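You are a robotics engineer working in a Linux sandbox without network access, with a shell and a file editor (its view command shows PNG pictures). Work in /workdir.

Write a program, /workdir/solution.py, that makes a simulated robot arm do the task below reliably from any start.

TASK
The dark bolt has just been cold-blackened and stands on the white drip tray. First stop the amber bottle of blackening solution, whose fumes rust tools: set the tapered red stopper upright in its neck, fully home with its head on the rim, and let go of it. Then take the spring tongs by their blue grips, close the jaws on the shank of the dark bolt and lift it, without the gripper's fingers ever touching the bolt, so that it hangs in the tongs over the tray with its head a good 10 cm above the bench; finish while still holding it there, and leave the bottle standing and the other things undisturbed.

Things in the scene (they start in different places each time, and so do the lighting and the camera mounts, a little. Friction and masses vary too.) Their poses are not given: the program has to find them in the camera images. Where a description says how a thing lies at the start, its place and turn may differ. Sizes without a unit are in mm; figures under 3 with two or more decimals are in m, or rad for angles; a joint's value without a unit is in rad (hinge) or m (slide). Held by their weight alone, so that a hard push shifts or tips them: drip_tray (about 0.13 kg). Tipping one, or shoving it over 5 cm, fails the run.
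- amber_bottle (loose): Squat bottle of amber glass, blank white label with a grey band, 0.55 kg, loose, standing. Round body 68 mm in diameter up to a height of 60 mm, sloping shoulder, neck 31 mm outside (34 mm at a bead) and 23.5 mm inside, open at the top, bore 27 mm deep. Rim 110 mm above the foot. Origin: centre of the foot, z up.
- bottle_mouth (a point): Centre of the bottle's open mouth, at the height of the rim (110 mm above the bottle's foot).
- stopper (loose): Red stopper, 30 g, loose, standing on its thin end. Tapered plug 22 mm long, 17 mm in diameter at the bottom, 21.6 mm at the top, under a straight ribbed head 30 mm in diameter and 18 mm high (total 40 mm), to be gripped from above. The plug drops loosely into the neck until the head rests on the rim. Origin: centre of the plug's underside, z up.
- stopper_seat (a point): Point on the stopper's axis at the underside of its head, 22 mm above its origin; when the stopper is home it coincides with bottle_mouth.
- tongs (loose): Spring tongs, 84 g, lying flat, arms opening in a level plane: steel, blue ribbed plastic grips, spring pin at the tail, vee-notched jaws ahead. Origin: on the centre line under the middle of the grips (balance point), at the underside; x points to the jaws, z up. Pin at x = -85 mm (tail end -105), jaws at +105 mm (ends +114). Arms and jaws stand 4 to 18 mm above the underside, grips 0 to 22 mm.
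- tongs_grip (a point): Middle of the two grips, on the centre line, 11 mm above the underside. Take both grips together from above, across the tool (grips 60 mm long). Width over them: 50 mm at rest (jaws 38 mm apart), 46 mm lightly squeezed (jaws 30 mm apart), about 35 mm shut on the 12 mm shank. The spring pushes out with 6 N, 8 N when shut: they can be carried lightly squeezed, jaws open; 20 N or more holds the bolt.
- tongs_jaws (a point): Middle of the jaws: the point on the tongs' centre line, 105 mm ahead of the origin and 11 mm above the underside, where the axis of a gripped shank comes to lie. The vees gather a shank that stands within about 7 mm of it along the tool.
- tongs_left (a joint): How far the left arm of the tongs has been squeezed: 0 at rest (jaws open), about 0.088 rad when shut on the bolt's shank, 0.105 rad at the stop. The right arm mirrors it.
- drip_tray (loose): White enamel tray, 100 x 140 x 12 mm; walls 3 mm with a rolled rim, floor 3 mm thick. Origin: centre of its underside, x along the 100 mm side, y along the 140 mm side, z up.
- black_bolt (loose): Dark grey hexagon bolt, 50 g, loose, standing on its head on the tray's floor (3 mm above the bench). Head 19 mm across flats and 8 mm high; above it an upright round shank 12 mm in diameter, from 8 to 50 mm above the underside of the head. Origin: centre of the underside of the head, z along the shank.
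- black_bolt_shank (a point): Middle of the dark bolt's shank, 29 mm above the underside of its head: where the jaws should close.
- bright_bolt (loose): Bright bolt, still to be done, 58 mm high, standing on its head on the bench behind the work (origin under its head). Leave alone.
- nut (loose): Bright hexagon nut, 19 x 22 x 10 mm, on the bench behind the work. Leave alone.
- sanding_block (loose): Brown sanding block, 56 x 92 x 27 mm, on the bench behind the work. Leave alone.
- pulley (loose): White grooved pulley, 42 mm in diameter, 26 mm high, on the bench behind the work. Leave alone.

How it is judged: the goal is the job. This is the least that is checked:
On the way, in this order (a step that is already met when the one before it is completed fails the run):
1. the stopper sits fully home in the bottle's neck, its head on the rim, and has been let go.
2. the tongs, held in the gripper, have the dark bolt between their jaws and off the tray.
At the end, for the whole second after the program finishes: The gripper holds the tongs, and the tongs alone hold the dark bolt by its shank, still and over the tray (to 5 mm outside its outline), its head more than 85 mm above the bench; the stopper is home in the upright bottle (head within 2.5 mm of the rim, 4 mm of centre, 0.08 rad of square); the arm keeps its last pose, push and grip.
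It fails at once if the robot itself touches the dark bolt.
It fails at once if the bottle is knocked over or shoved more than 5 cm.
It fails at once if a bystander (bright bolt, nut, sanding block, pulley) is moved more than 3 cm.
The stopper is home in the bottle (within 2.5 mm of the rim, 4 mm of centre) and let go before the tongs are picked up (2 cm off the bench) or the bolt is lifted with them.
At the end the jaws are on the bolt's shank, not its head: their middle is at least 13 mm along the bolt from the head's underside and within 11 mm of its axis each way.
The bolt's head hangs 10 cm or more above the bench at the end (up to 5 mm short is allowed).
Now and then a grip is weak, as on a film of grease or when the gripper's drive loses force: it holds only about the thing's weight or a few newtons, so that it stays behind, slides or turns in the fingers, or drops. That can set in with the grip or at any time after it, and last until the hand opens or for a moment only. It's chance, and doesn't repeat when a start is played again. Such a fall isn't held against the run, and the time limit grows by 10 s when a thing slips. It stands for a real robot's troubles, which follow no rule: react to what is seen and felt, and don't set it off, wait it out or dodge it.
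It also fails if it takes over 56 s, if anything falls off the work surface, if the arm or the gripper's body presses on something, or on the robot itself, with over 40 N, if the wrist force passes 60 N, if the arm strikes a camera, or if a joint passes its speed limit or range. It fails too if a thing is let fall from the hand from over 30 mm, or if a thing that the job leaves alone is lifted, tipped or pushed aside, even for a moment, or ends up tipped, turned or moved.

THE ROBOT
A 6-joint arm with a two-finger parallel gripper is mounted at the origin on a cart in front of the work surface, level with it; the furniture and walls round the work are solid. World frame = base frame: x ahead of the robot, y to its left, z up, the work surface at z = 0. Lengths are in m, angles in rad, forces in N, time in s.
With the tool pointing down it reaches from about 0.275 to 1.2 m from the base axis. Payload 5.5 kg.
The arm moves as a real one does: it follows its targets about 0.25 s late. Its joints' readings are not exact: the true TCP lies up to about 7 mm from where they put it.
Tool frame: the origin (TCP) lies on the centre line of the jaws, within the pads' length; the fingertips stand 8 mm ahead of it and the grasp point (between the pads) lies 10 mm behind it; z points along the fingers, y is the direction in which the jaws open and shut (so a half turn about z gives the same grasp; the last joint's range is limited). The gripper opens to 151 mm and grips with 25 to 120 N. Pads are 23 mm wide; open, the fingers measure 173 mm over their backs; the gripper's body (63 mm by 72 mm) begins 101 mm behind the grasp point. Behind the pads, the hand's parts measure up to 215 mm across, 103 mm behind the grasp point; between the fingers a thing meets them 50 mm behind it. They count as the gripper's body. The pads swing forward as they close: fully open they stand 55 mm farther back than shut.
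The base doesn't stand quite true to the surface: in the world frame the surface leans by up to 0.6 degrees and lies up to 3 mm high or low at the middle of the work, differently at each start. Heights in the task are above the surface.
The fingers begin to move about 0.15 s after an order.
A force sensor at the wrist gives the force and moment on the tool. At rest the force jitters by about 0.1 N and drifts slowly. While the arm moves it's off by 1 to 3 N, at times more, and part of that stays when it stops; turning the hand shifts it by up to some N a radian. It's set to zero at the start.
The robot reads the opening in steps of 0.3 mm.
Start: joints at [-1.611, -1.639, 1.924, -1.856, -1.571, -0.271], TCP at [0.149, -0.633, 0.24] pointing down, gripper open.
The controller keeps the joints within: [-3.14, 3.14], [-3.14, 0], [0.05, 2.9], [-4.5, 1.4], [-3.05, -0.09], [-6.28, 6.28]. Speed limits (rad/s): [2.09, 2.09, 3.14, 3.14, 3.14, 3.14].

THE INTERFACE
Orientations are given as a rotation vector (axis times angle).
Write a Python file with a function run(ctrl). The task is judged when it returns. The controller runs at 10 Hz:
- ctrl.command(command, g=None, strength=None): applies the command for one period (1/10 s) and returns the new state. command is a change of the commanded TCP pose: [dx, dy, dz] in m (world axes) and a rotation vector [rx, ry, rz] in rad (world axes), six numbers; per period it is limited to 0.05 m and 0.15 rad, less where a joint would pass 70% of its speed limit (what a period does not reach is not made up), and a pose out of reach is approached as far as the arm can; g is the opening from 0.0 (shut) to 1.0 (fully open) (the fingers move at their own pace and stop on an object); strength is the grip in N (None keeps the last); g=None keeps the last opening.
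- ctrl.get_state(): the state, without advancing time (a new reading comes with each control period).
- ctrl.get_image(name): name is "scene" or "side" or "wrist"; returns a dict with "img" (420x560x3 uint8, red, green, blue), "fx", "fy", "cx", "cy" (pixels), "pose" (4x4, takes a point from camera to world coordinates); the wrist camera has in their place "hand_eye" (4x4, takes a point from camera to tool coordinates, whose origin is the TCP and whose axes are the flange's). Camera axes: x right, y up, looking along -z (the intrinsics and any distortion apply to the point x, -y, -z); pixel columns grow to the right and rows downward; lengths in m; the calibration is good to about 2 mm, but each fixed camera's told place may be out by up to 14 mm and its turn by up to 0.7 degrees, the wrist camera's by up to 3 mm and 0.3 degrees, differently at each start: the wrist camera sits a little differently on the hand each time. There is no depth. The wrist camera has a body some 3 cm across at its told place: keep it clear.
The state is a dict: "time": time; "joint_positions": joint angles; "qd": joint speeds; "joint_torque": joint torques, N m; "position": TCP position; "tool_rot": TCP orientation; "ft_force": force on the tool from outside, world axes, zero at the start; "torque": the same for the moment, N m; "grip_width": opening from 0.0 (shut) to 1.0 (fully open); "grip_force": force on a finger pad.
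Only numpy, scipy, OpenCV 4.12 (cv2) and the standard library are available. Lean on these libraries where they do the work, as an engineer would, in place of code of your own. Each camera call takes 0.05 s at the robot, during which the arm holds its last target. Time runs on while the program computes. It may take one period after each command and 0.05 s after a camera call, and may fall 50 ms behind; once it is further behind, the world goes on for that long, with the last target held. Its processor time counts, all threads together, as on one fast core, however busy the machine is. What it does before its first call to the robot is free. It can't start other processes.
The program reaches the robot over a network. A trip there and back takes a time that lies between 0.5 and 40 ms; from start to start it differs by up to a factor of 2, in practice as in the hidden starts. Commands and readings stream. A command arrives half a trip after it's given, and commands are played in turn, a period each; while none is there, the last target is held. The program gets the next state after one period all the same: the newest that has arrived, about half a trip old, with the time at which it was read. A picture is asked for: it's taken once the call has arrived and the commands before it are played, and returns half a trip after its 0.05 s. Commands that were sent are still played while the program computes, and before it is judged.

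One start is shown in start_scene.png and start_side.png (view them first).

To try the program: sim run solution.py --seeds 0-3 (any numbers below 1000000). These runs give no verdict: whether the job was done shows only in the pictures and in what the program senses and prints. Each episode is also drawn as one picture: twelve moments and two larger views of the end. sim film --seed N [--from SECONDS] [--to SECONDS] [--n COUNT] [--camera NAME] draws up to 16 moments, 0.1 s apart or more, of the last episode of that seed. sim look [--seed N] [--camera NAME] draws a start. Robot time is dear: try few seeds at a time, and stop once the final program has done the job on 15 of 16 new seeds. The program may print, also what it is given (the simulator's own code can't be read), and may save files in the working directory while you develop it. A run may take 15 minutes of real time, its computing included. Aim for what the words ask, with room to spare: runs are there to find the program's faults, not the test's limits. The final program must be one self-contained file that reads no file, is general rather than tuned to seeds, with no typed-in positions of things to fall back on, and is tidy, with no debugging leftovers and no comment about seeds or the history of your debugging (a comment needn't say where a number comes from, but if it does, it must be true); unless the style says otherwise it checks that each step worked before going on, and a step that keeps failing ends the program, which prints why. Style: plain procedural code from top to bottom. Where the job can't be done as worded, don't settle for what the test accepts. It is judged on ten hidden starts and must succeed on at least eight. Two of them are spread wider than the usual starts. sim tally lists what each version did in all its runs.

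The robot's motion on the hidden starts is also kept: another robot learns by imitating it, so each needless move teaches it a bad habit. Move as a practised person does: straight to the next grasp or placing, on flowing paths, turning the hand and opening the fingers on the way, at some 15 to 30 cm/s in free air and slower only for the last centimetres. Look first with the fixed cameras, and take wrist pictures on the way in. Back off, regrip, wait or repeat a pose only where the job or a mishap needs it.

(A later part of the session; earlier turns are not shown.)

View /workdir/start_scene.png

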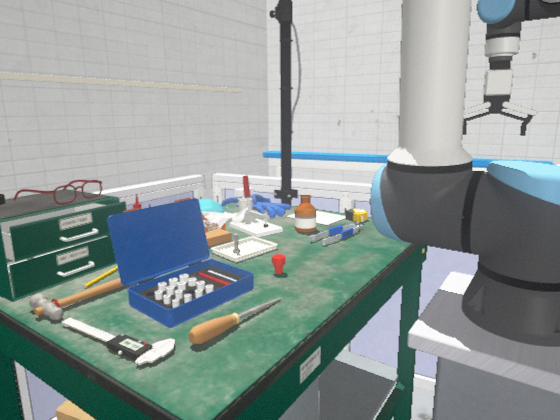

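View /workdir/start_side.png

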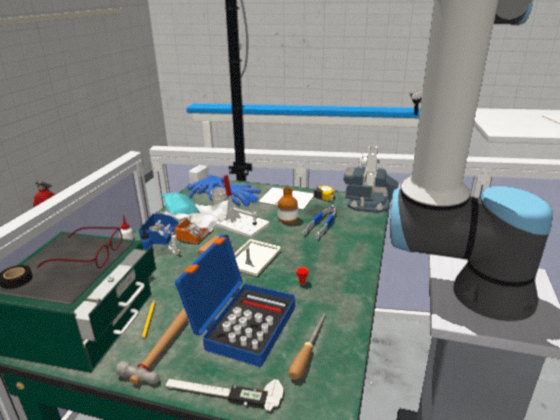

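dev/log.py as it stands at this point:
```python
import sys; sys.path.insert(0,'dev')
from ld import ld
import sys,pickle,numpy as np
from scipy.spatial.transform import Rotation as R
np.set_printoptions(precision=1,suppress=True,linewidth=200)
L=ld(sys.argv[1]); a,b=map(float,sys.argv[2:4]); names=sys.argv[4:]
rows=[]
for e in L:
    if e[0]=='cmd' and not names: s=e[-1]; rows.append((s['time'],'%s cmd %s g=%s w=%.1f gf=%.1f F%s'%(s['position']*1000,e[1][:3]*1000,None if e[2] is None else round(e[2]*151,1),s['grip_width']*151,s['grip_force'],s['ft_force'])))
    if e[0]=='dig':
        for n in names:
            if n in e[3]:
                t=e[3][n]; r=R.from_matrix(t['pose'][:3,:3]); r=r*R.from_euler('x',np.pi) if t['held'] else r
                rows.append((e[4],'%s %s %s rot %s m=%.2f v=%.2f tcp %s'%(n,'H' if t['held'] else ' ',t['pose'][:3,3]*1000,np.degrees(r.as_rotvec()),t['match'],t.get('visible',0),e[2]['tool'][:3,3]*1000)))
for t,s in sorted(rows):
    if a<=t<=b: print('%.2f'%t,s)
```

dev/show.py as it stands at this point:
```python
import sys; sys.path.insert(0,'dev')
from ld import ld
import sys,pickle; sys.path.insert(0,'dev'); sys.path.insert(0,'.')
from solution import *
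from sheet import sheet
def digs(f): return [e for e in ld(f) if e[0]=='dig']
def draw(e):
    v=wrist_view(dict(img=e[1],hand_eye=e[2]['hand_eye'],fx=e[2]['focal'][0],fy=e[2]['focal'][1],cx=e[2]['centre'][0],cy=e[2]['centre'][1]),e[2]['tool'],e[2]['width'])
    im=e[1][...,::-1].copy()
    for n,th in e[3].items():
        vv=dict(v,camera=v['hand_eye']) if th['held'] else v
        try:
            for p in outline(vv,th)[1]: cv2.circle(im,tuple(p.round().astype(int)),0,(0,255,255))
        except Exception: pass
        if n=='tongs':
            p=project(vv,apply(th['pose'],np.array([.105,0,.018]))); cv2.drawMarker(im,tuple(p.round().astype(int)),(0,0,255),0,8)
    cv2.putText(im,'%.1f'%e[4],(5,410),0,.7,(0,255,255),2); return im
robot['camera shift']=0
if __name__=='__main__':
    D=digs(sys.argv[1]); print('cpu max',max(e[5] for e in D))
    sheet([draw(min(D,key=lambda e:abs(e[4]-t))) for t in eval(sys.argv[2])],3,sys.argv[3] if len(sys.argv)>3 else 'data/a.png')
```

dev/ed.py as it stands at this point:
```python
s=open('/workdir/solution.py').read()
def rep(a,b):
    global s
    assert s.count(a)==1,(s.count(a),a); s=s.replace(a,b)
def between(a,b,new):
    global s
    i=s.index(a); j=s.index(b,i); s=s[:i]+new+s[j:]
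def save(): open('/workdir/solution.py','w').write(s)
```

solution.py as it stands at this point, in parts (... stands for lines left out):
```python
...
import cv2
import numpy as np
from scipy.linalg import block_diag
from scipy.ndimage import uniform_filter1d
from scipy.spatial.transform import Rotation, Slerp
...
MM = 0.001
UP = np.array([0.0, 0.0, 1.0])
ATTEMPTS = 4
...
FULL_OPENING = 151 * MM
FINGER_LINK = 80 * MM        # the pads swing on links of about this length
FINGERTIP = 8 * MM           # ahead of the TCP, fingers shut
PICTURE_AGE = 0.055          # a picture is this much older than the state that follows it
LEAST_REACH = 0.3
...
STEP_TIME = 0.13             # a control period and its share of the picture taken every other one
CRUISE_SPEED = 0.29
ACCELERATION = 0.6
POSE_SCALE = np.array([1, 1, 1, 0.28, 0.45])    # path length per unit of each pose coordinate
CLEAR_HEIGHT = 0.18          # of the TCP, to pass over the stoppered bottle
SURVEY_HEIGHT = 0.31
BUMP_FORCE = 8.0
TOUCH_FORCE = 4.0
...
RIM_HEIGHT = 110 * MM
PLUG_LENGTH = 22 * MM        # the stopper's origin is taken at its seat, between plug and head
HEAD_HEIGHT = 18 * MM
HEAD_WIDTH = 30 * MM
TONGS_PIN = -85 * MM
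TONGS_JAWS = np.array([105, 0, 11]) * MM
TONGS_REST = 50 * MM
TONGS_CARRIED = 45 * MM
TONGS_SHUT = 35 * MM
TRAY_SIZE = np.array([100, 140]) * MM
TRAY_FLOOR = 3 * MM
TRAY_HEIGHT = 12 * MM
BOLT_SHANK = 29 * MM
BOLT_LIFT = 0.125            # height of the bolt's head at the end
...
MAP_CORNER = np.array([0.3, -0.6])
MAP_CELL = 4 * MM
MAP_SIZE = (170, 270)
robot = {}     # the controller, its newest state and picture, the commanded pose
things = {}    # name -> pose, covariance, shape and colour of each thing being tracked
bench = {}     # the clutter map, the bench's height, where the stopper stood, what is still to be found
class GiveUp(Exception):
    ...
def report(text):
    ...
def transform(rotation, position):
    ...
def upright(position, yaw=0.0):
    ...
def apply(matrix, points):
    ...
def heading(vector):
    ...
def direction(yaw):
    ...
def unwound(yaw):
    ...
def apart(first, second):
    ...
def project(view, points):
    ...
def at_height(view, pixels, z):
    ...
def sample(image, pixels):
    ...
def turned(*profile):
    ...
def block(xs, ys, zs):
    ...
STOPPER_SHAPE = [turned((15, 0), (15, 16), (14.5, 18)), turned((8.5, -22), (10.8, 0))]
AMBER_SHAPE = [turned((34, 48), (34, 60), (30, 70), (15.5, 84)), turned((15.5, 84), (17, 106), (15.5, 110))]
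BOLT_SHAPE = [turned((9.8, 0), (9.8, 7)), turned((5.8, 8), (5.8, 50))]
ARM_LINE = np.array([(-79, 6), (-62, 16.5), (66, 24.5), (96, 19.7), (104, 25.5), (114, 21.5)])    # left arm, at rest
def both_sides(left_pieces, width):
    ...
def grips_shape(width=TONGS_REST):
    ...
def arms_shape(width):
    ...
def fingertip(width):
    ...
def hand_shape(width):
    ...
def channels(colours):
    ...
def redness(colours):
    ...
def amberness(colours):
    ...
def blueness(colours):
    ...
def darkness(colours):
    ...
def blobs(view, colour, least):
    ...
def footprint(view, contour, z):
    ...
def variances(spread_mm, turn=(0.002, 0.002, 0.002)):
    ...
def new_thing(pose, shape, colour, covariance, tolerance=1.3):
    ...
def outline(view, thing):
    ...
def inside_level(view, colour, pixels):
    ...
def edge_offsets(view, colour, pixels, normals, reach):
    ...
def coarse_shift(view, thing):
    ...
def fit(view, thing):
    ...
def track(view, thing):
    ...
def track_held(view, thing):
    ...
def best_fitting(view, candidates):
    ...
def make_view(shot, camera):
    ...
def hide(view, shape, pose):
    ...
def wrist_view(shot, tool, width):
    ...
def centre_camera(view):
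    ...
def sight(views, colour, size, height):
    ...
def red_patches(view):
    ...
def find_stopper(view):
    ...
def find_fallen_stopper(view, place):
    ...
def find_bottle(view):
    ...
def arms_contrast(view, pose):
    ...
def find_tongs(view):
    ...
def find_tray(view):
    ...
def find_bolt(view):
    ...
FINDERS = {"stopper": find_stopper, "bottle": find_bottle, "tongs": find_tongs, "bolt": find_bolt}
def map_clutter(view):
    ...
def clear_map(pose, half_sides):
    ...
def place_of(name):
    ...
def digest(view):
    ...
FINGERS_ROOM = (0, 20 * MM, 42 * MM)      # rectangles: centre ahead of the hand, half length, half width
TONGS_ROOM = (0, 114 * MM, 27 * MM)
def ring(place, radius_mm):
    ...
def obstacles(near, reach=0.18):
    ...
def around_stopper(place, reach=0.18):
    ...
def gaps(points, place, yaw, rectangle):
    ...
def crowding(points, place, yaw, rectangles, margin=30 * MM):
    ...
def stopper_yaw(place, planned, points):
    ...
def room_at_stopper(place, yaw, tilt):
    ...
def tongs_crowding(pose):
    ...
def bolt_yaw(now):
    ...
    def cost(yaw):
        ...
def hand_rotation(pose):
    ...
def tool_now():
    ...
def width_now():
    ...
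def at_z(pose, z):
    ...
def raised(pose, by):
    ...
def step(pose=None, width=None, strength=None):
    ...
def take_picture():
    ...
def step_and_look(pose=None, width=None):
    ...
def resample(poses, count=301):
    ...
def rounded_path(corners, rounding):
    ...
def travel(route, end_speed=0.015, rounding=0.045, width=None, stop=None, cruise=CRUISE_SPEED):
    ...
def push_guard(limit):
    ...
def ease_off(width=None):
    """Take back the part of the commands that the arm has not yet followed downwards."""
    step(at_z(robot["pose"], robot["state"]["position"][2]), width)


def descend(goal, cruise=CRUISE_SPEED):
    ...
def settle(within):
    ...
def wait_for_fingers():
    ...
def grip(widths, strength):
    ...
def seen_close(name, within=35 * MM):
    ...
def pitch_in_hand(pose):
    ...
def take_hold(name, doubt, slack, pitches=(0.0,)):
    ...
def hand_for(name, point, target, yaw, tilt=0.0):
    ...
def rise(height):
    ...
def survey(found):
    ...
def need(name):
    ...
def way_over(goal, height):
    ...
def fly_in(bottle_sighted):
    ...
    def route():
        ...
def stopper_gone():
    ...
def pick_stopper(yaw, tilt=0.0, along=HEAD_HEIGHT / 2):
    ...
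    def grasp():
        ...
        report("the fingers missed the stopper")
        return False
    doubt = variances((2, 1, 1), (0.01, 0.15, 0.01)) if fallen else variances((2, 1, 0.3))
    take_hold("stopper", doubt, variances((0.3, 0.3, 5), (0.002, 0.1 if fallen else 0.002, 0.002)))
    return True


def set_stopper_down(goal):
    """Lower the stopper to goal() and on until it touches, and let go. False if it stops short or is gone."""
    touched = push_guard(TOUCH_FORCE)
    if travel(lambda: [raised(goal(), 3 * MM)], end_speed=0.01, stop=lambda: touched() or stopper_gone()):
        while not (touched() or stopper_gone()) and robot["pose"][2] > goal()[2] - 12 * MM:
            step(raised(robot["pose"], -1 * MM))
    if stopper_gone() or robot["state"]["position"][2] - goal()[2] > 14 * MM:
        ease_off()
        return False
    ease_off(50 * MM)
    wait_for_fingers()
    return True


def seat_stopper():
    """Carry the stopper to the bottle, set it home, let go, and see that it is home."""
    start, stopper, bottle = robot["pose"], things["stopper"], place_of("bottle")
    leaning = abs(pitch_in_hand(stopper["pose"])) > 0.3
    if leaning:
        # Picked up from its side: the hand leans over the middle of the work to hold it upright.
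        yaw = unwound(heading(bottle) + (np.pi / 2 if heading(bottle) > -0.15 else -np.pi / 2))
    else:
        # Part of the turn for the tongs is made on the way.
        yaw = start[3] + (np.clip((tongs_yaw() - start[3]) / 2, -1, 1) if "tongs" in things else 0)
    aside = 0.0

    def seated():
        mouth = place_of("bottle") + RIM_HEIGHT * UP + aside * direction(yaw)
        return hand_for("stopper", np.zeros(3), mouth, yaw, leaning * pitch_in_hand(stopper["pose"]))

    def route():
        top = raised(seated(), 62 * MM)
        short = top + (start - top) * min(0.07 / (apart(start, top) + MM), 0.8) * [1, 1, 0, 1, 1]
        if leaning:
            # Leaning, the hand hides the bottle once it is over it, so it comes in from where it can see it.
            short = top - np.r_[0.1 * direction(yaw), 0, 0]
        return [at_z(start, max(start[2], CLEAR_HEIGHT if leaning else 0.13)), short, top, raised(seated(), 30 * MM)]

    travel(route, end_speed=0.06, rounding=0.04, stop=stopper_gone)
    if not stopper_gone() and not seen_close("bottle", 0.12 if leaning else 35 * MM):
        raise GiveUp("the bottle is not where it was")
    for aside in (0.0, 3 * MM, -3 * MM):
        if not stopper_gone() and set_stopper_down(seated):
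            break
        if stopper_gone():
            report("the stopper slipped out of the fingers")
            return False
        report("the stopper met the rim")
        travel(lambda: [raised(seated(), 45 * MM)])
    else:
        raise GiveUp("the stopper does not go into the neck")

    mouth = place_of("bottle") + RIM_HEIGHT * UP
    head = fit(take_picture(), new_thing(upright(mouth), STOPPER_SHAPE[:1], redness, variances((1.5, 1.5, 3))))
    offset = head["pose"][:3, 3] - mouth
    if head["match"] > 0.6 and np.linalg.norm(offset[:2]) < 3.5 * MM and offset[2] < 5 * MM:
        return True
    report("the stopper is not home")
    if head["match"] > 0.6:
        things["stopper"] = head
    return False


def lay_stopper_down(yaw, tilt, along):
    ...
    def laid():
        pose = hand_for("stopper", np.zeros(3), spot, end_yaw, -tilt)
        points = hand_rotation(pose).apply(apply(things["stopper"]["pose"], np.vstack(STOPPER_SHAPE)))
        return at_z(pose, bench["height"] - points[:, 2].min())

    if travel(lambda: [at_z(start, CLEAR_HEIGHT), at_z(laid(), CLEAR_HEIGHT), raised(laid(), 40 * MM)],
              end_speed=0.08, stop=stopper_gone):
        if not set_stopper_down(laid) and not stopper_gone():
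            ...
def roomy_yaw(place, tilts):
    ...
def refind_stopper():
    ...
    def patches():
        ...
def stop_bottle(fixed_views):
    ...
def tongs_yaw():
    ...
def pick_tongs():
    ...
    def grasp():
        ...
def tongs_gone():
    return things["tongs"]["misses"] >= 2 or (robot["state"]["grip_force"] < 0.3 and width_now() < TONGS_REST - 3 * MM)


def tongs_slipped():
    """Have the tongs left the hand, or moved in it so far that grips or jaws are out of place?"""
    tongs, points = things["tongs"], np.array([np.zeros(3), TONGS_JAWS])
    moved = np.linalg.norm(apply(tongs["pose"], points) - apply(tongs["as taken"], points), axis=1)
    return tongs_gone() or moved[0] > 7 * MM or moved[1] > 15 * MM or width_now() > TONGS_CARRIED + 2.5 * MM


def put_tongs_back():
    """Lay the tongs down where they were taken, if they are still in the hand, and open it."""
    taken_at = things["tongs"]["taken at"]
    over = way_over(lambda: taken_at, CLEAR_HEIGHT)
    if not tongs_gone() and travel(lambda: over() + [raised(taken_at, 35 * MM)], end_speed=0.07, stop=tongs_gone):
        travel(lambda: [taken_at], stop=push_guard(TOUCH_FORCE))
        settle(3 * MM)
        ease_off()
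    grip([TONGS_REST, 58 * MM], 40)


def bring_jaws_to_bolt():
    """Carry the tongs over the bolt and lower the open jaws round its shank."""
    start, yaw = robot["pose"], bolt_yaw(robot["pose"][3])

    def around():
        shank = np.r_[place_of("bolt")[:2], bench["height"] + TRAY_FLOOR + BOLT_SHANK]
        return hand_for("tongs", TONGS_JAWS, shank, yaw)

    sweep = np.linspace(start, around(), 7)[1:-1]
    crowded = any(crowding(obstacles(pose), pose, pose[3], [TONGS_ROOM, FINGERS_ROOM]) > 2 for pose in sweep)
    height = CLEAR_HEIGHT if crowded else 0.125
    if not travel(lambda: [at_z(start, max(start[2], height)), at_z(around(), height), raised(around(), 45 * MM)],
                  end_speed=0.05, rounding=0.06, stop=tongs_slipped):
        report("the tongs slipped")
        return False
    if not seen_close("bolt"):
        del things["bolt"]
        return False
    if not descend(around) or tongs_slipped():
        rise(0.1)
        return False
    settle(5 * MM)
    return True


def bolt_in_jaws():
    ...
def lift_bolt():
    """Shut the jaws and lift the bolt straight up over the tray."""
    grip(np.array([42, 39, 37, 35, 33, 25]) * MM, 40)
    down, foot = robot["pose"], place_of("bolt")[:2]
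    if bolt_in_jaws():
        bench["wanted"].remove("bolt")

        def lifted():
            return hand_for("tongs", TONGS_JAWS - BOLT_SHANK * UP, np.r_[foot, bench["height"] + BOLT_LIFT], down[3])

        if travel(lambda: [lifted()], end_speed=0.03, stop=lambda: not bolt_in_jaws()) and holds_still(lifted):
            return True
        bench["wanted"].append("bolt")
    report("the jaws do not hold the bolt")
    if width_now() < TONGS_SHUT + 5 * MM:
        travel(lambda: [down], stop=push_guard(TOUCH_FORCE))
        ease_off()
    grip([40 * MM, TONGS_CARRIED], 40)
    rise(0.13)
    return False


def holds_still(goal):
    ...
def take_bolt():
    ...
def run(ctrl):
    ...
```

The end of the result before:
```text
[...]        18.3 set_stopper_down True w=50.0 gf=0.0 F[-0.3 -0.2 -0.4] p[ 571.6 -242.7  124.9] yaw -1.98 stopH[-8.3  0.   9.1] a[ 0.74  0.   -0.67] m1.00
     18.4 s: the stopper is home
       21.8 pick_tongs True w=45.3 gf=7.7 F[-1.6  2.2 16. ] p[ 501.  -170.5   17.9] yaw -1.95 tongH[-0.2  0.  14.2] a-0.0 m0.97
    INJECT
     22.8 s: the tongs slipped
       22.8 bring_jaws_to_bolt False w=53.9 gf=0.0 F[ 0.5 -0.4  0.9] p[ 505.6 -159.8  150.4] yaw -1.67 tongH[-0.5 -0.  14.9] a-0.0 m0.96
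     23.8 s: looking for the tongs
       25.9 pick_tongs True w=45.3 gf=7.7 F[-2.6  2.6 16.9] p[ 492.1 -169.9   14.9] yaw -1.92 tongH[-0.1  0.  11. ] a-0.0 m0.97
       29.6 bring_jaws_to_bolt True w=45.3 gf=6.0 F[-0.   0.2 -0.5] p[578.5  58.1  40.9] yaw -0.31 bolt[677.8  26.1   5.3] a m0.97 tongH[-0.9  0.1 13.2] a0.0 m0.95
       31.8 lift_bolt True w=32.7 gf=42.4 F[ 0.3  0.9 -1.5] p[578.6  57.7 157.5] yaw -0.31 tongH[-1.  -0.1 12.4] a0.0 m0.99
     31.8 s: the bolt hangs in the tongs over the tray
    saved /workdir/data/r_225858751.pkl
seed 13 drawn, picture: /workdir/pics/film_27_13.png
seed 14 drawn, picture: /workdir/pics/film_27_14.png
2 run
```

```bash
cd /workdir; python3 dev/log.py data/r_225760218.pkl 18.5 25.5 bottle stopper | tail -42; python3 dev/log.py data/r_225760218.pkl 21.3 24.2;  python3 dev/show.py data/r_225760218.pkl "[19,20,20.8,21.5,22.3,23,24.4,25.2,26]"; cd dev;  python3 - <<'E'
from ed import *
rep('''(robot["state"]["grip_force"] < 0.3 and width_now() < TONGS_REST - 3 * MM)''','''robot["state"]["grip_force"] < 0.3''')
between('def put_tongs_back','def bring_jaws','''def put_tongs_back():
    """Lay the tongs down where they were taken, if they are up and still in the hand, and open it."""
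    release = raised(things["tongs"]["taken at"], 3 * MM)
    if not tongs_gone() and robot["state"]["position"][2] > release[2] + 8 * MM:
        over, touched = way_over(lambda: release, CLEAR_HEIGHT), push_guard(BUMP_FORCE)
        if travel(lambda: over() + [raised(release, 30 * MM)], end_speed=0.05, stop=tongs_gone):
            travel(lambda: [release], cruise=0.05, stop=lambda: touched() or tongs_gone())
    ease_off(58 * MM)
    wait_for_fingers()


''')
rep('''    if width_now() < TONGS_SHUT + 5 * MM:
        travel(lambda: [down], stop=push_guard(TOUCH_FORCE))
        ease_off()
    grip([40 * MM, TONGS_CARRIED], 40)
    rise(0.13)
''','''    if width_now() < TONGS_SHUT + 5 * MM and not tongs_gone():
        touched = push_guard(TOUCH_FORCE)
        travel(lambda: [down], stop=lambda: touched() or tongs_gone())
        settle(2 * MM)
    grip([40 * MM, TONGS_CARRIED], 40)
    rise(0.13)
''')
rep('''    """Take back the part of the commands that the arm has not yet followed downwards."""
    step(at_z(robot["pose"], robot["state"]["position"][2]), width)''','''    """Take back as much as one period may of the climb or descent that the arm has not yet followed."""
    step(raised(robot["pose"], np.clip(robot["state"]["position"][2] - robot["pose"][2], -0.04, 0.04)), width)
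    robot["speed"] = 0.0''')
rep('def set_stopper_down(goal):','def set_stopper_down(goal, speed):')
rep('end_speed=0.01, stop=lambda: touched() or stopper_gone()):','end_speed=0.01, cruise=speed,\n              stop=lambda: touched() or stopper_gone()):')
rep('set_stopper_down(seated)','set_stopper_down(seated, 0.025 if leaning or aside else 0.08)')
rep('set_stopper_down(laid)','set_stopper_down(laid, 0.06)')
save()
E
```

View /workdir/data/a.png

```text
18.73 bottle   [558.2  58.3  -0.8] rot [ 0.  -0.3 -0.7] m=1.00 v=0.60 tcp [522.8 -13.6 178.7]
18.73 stopper H [-7.5 -0.4 12.1] rot [  0.7 -62.5   0.4] m=1.00 v=0.57 tcp [522.8 -13.6 178.7]
18.99 bottle   [558.3  57.8  -1. ] rot [ 0.  -0.3 -0.8] m=1.00 v=0.56 tcp [532.1 -20.7 180.8]
18.99 stopper H [-7.5 -0.3 12.3] rot [  0.7 -62.6   0.4] m=1.00 v=0.57 tcp [532.1 -20.7 180.8]
19.27 bottle   [558.3  57.4  -1.2] rot [ 0.  -0.3 -0.7] m=0.97 v=0.53 tcp [541.4 -28.3 182.8]
19.27 stopper H [-7.6 -0.3 12.5] rot [  0.7 -62.6   0.4] m=1.00 v=0.57 tcp [541.4 -28.3 182.8]
19.53 bottle   [558.8  57.2  -1.4] rot [ 0.  -0.3 -0.7] m=1.00 v=0.51 tcp [550.3 -35.3 183.6]
19.53 stopper H [-7.6 -0.3 12.6] rot [  0.7 -62.7   0.4] m=1.00 v=0.57 tcp [550.3 -35.3 183.6]
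19.80 bottle   [559.4  57.3  -1.6] rot [ 0.  -0.3 -0.8] m=1.00 v=0.46 tcp [559.1 -41.6 183.8]
19.80 stopper H [-7.7 -0.3 12.8] rot [  0.7 -62.8   0.4] m=1.00 v=0.57 tcp [559.1 -41.6 183.8]
20.07 bottle   [559.4  57.3  -1.6] rot [ 0.  -0.3 -0.8] m=0.00 v=0.46 tcp [565.6 -23.5 182.8]
20.07 stopper H [-7.7 -0.3 12.9] rot [  0.7 -62.8   0.4] m=0.98 v=0.57 tcp [565.6 -23.5 182.8]
20.33 bottle   [559.4  57.3  -1.6] rot [ 0.  -0.3 -0.8] m=0.00 v=0.46 tcp [563.2  23.3 174. ]
20.33 stopper H [-7.8 -0.3 13.2] rot [  0.7 -62.9   0.4] m=0.88 v=0.57 tcp [563.2  23.3 174. ]
20.61 bottle   [559.4  57.3  -1.6] rot [ 0.  -0.3 -0.8] m=0.00 v=0.46 tcp [561.   44.6 153.2]
20.61 stopper H [-7.8 -0.3 13.1] rot [  0.7 -62.9   0.4] m=0.85 v=0.57 tcp [561.   44.6 153.2]
20.88 bottle   [559.4  57.3  -1.6] rot [ 0.  -0.3 -0.8] m=0.00 v=0.46 tcp [560.4  48.6 137. ]
20.88 stopper H [-7.8 -0.2 15.8] rot [  0.7 -58.8   0.4] m=0.67 v=0.61 tcp [560.4  48.6 137. ]
21.14 bottle   [559.4  57.3  -1.6] rot [ 0.  -0.3 -0.8] m=0.00 v=0.46 tcp [560.3  49.3 128.2]
21.14 stopper H [-7.6 -0.  18.7] rot [  0.7 -44.2   0.3] m=0.91 v=0.55 tcp [560.3  49.3 128.2]
21.41 bottle   [559.4  57.3  -1.6] rot [ 0.  -0.3 -0.8] m=0.00 v=0.46 tcp [560.2  48.8 126.3]
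21.41 stopper H [-7.5  0.  18.8] rot [  0.7 -43.5   0.3] m=0.94 v=0.53 tcp [560.2  48.8 126.3]
21.68 bottle   [559.4  57.3  -1.6] rot [ 0.  -0.3 -0.8] m=0.00 v=0.46 tcp [560.1  48.8 127. ]
21.68 stopper H [-7.4  0.1 18.7] rot [  0.6 -43.2   0.3] m=0.97 v=0.53 tcp [560.1  48.8 127. ]
21.95 bottle   [559.4  57.3  -1.6] rot [ 0.  -0.3 -0.8] m=0.00 v=0.46 tcp [559.9  49.3 128.2]
21.95 stopper H [-7.3  0.  18. ] rot [  0.6 -43.5   0.3] m=0.97 v=0.54 tcp [559.9  49.3 128.2]
22.22 bottle   [559.4  57.3  -1.6] rot [ 0.  -0.3 -0.8] m=0.00 v=0.46 tcp [559.7  49.9 129.3]
22.22 stopper H [-7.3 -0.1 15.7] rot [  0.5 -48.9   0.3] m=0.94 v=0.57 tcp [559.7  49.9 129.3]
22.48 bottle   [559.4  57.3  -1.6] rot [ 0.  -0.3 -0.8] m=0.00 v=0.46 tcp [559.8  50.4 129.7]
22.48 stopper H [-7.3 -0.1 15.4] rot [  0.5 -49.8   0.3] m=0.89 v=0.58 tcp [559.8  50.4 129.7]
22.76 bottle   [559.4  57.3  -1.6] rot [ 0.  -0.3 -0.8] m=0.00 v=0.46 tcp [559.9  50.5 128.4]
22.76 stopper H [-7.4 -0.2 15.1] rot [  0.5 -50.1   0.3] m=0.89 v=0.58 tcp [559.9  50.5 128.4]
23.02 bottle   [559.4  57.3  -1.6] rot [ 0.  -0.3 -0.8] m=0.00 v=0.46 tcp [560.   50.4 127.3]
23.02 stopper H [-7.4 -0.2 14.9] rot [  0.5 -50.4   0.3] m=0.92 v=0.58 tcp [560.   50.4 127.3]
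24.36 bottle   [559.4  57.3  -1.6] rot [ 0.  -0.3 -0.8] m=0.00 v=0.46 tcp [560.1  50.6 123.3]
24.63 bottle   [559.4  57.3  -1.6] rot [ 0.  -0.3 -0.8] m=0.00 v=0.46 tcp [559.9  50.7 127.8]
24.90 bottle   [559.4  57.3  -1.6] rot [ 0.  -0.3 -0.8] m=0.00 v=0.46 tcp [559.1  48.7 155.1]
25.17 bottle   [559.4  57.3  -1.6] rot [ 0.  -0.3 -0.8] m=0.00 v=0.46 tcp [552.6  40.9 176.1]
25.43 bottle   [559.4  57.3  -1.6] rot [ 0.  -0.3 -0.8] m=0.00 v=0.46 tcp [543.8  31.  179.9]
21.41 [560.2  48.7 126.6] cmd [-0.1  0.3  0.7] g=None w=27.4 gf=25.1 F[0.5 0.8 0. ]
21.51 [560.1  48.8 126.9] cmd [-0.1  0.3  0.7] g=None w=27.4 gf=25.1 F[-0.   0.  -1.1]
21.68 [560.   49.1 127.8] cmd [-0.1  0.3  0.7] g=None w=27.4 gf=25.1 F[-0.5  1.1 -0.5]
21.78 [559.9  49.3 128.1] cmd [-0.1  0.3  0.6] g=None w=27.4 gf=25.1 F[-0.6  1.3 -1.1]
21.95 [559.8  49.7 128.9] cmd [-0.1  0.3  0.5] g=None w=27.4 gf=25.1 F[-0.4  1.4  0. ]
22.05 [559.7  49.9 129.3] cmd [-0.   0.3 -0.3] g=None w=27.4 gf=25.1 F[ 0.2  1.8 -0.4]
22.22 [559.8  50.2 129.8] cmd [-0.   0.1 -0.4] g=None w=27.4 gf=25.1 F[-0.1  0.8  0.1]
22.32 [559.8  50.4 129.7] cmd [ 0.   0.1 -1.1] g=None w=27.4 gf=25.1 F[-0.1  1.8  0.1]
22.48 [559.8  50.5 129.1] cmd [ 0.   0.  -0.8] g=None w=27.4 gf=25.2 F[ 0.2  0.7 -0.3]
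22.58 [559.9  50.5 128.6] cmd [ 0.1  0.  -0.5] g=None w=27.4 gf=25.3 F[ 0.2 -0.2 -0. ]
22.76 [559.9  50.5 127.6] cmd [ 0.   0.  -0.1] g=None w=27.4 gf=25.4 F[ 0.1 -0.9 -0.1]
22.86 [560.   50.4 127.3] cmd [ 0.   0.1 -0.2] g=None w=27.4 gf=25.4 F[ 0.5 -1.5  0.3]
23.02 [560.1  50.4 127. ] cmd [ 0.   0.  -0.2] g=None w=27.4 gf=25.5 F[-0.2 -1.8  0.7]
23.12 [560.1  50.4 126.9] cmd [ 0.  0. -1.] g=None w=27.4 gf=25.5 F[ 0.5 -1.9  0.7]
23.23 [560.2  50.5 126.5] cmd [ 0.  0. -1.] g=None w=27.4 gf=25.5 F[ 0.3 -2.1  0.7]
23.32 [560.2  50.4 125.9] cmd [ 0.  0. -1.] g=None w=27.4 gf=25.5 F[ 0.4 -1.6  0.5]
23.43 [560.2  50.5 125.1] cmd [ 0.  0. -1.] g=None w=27.4 gf=25.5 F[ 0.3 -1.6  0.7]
23.52 [560.2  50.5 124.2] cmd [ 0.  0. -1.] g=None w=27.4 gf=25.7 F[-0.1 -1.5  3.7]
23.62 [560.4  50.5 123.5] cmd [ 0.  0. -1.] g=None w=27.4 gf=26.1 F[-0.8 -2.3 10.7]
23.73 [560.6  50.5 122.8] cmd [0.  0.  2.7] g=50.0 w=27.4 gf=26.4 F[-0.6 -2.7 15.6]
23.82 [560.6  50.4 122.7] cmd [0. 0. 0.] g=None w=31.3 gf=0.0 F[-0.   0.4  0.4]
23.93 [560.1  50.6 122.7] cmd [0. 0. 0.] g=None w=46.9 gf=0.0 F[-0.2 -0.   0.1]
24.02 [560.1  50.6 123. ] cmd [0. 0. 0.] g=None w=50.0 gf=0.0 F[ 0.1 -0.1  0.2]
24.12 [560.1  50.6 123.2] cmd [0. 0. 0.] g=None w=50.0 gf=0.0 F[0.  0.  0.2]
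cpu max 0.043020604999999934
```

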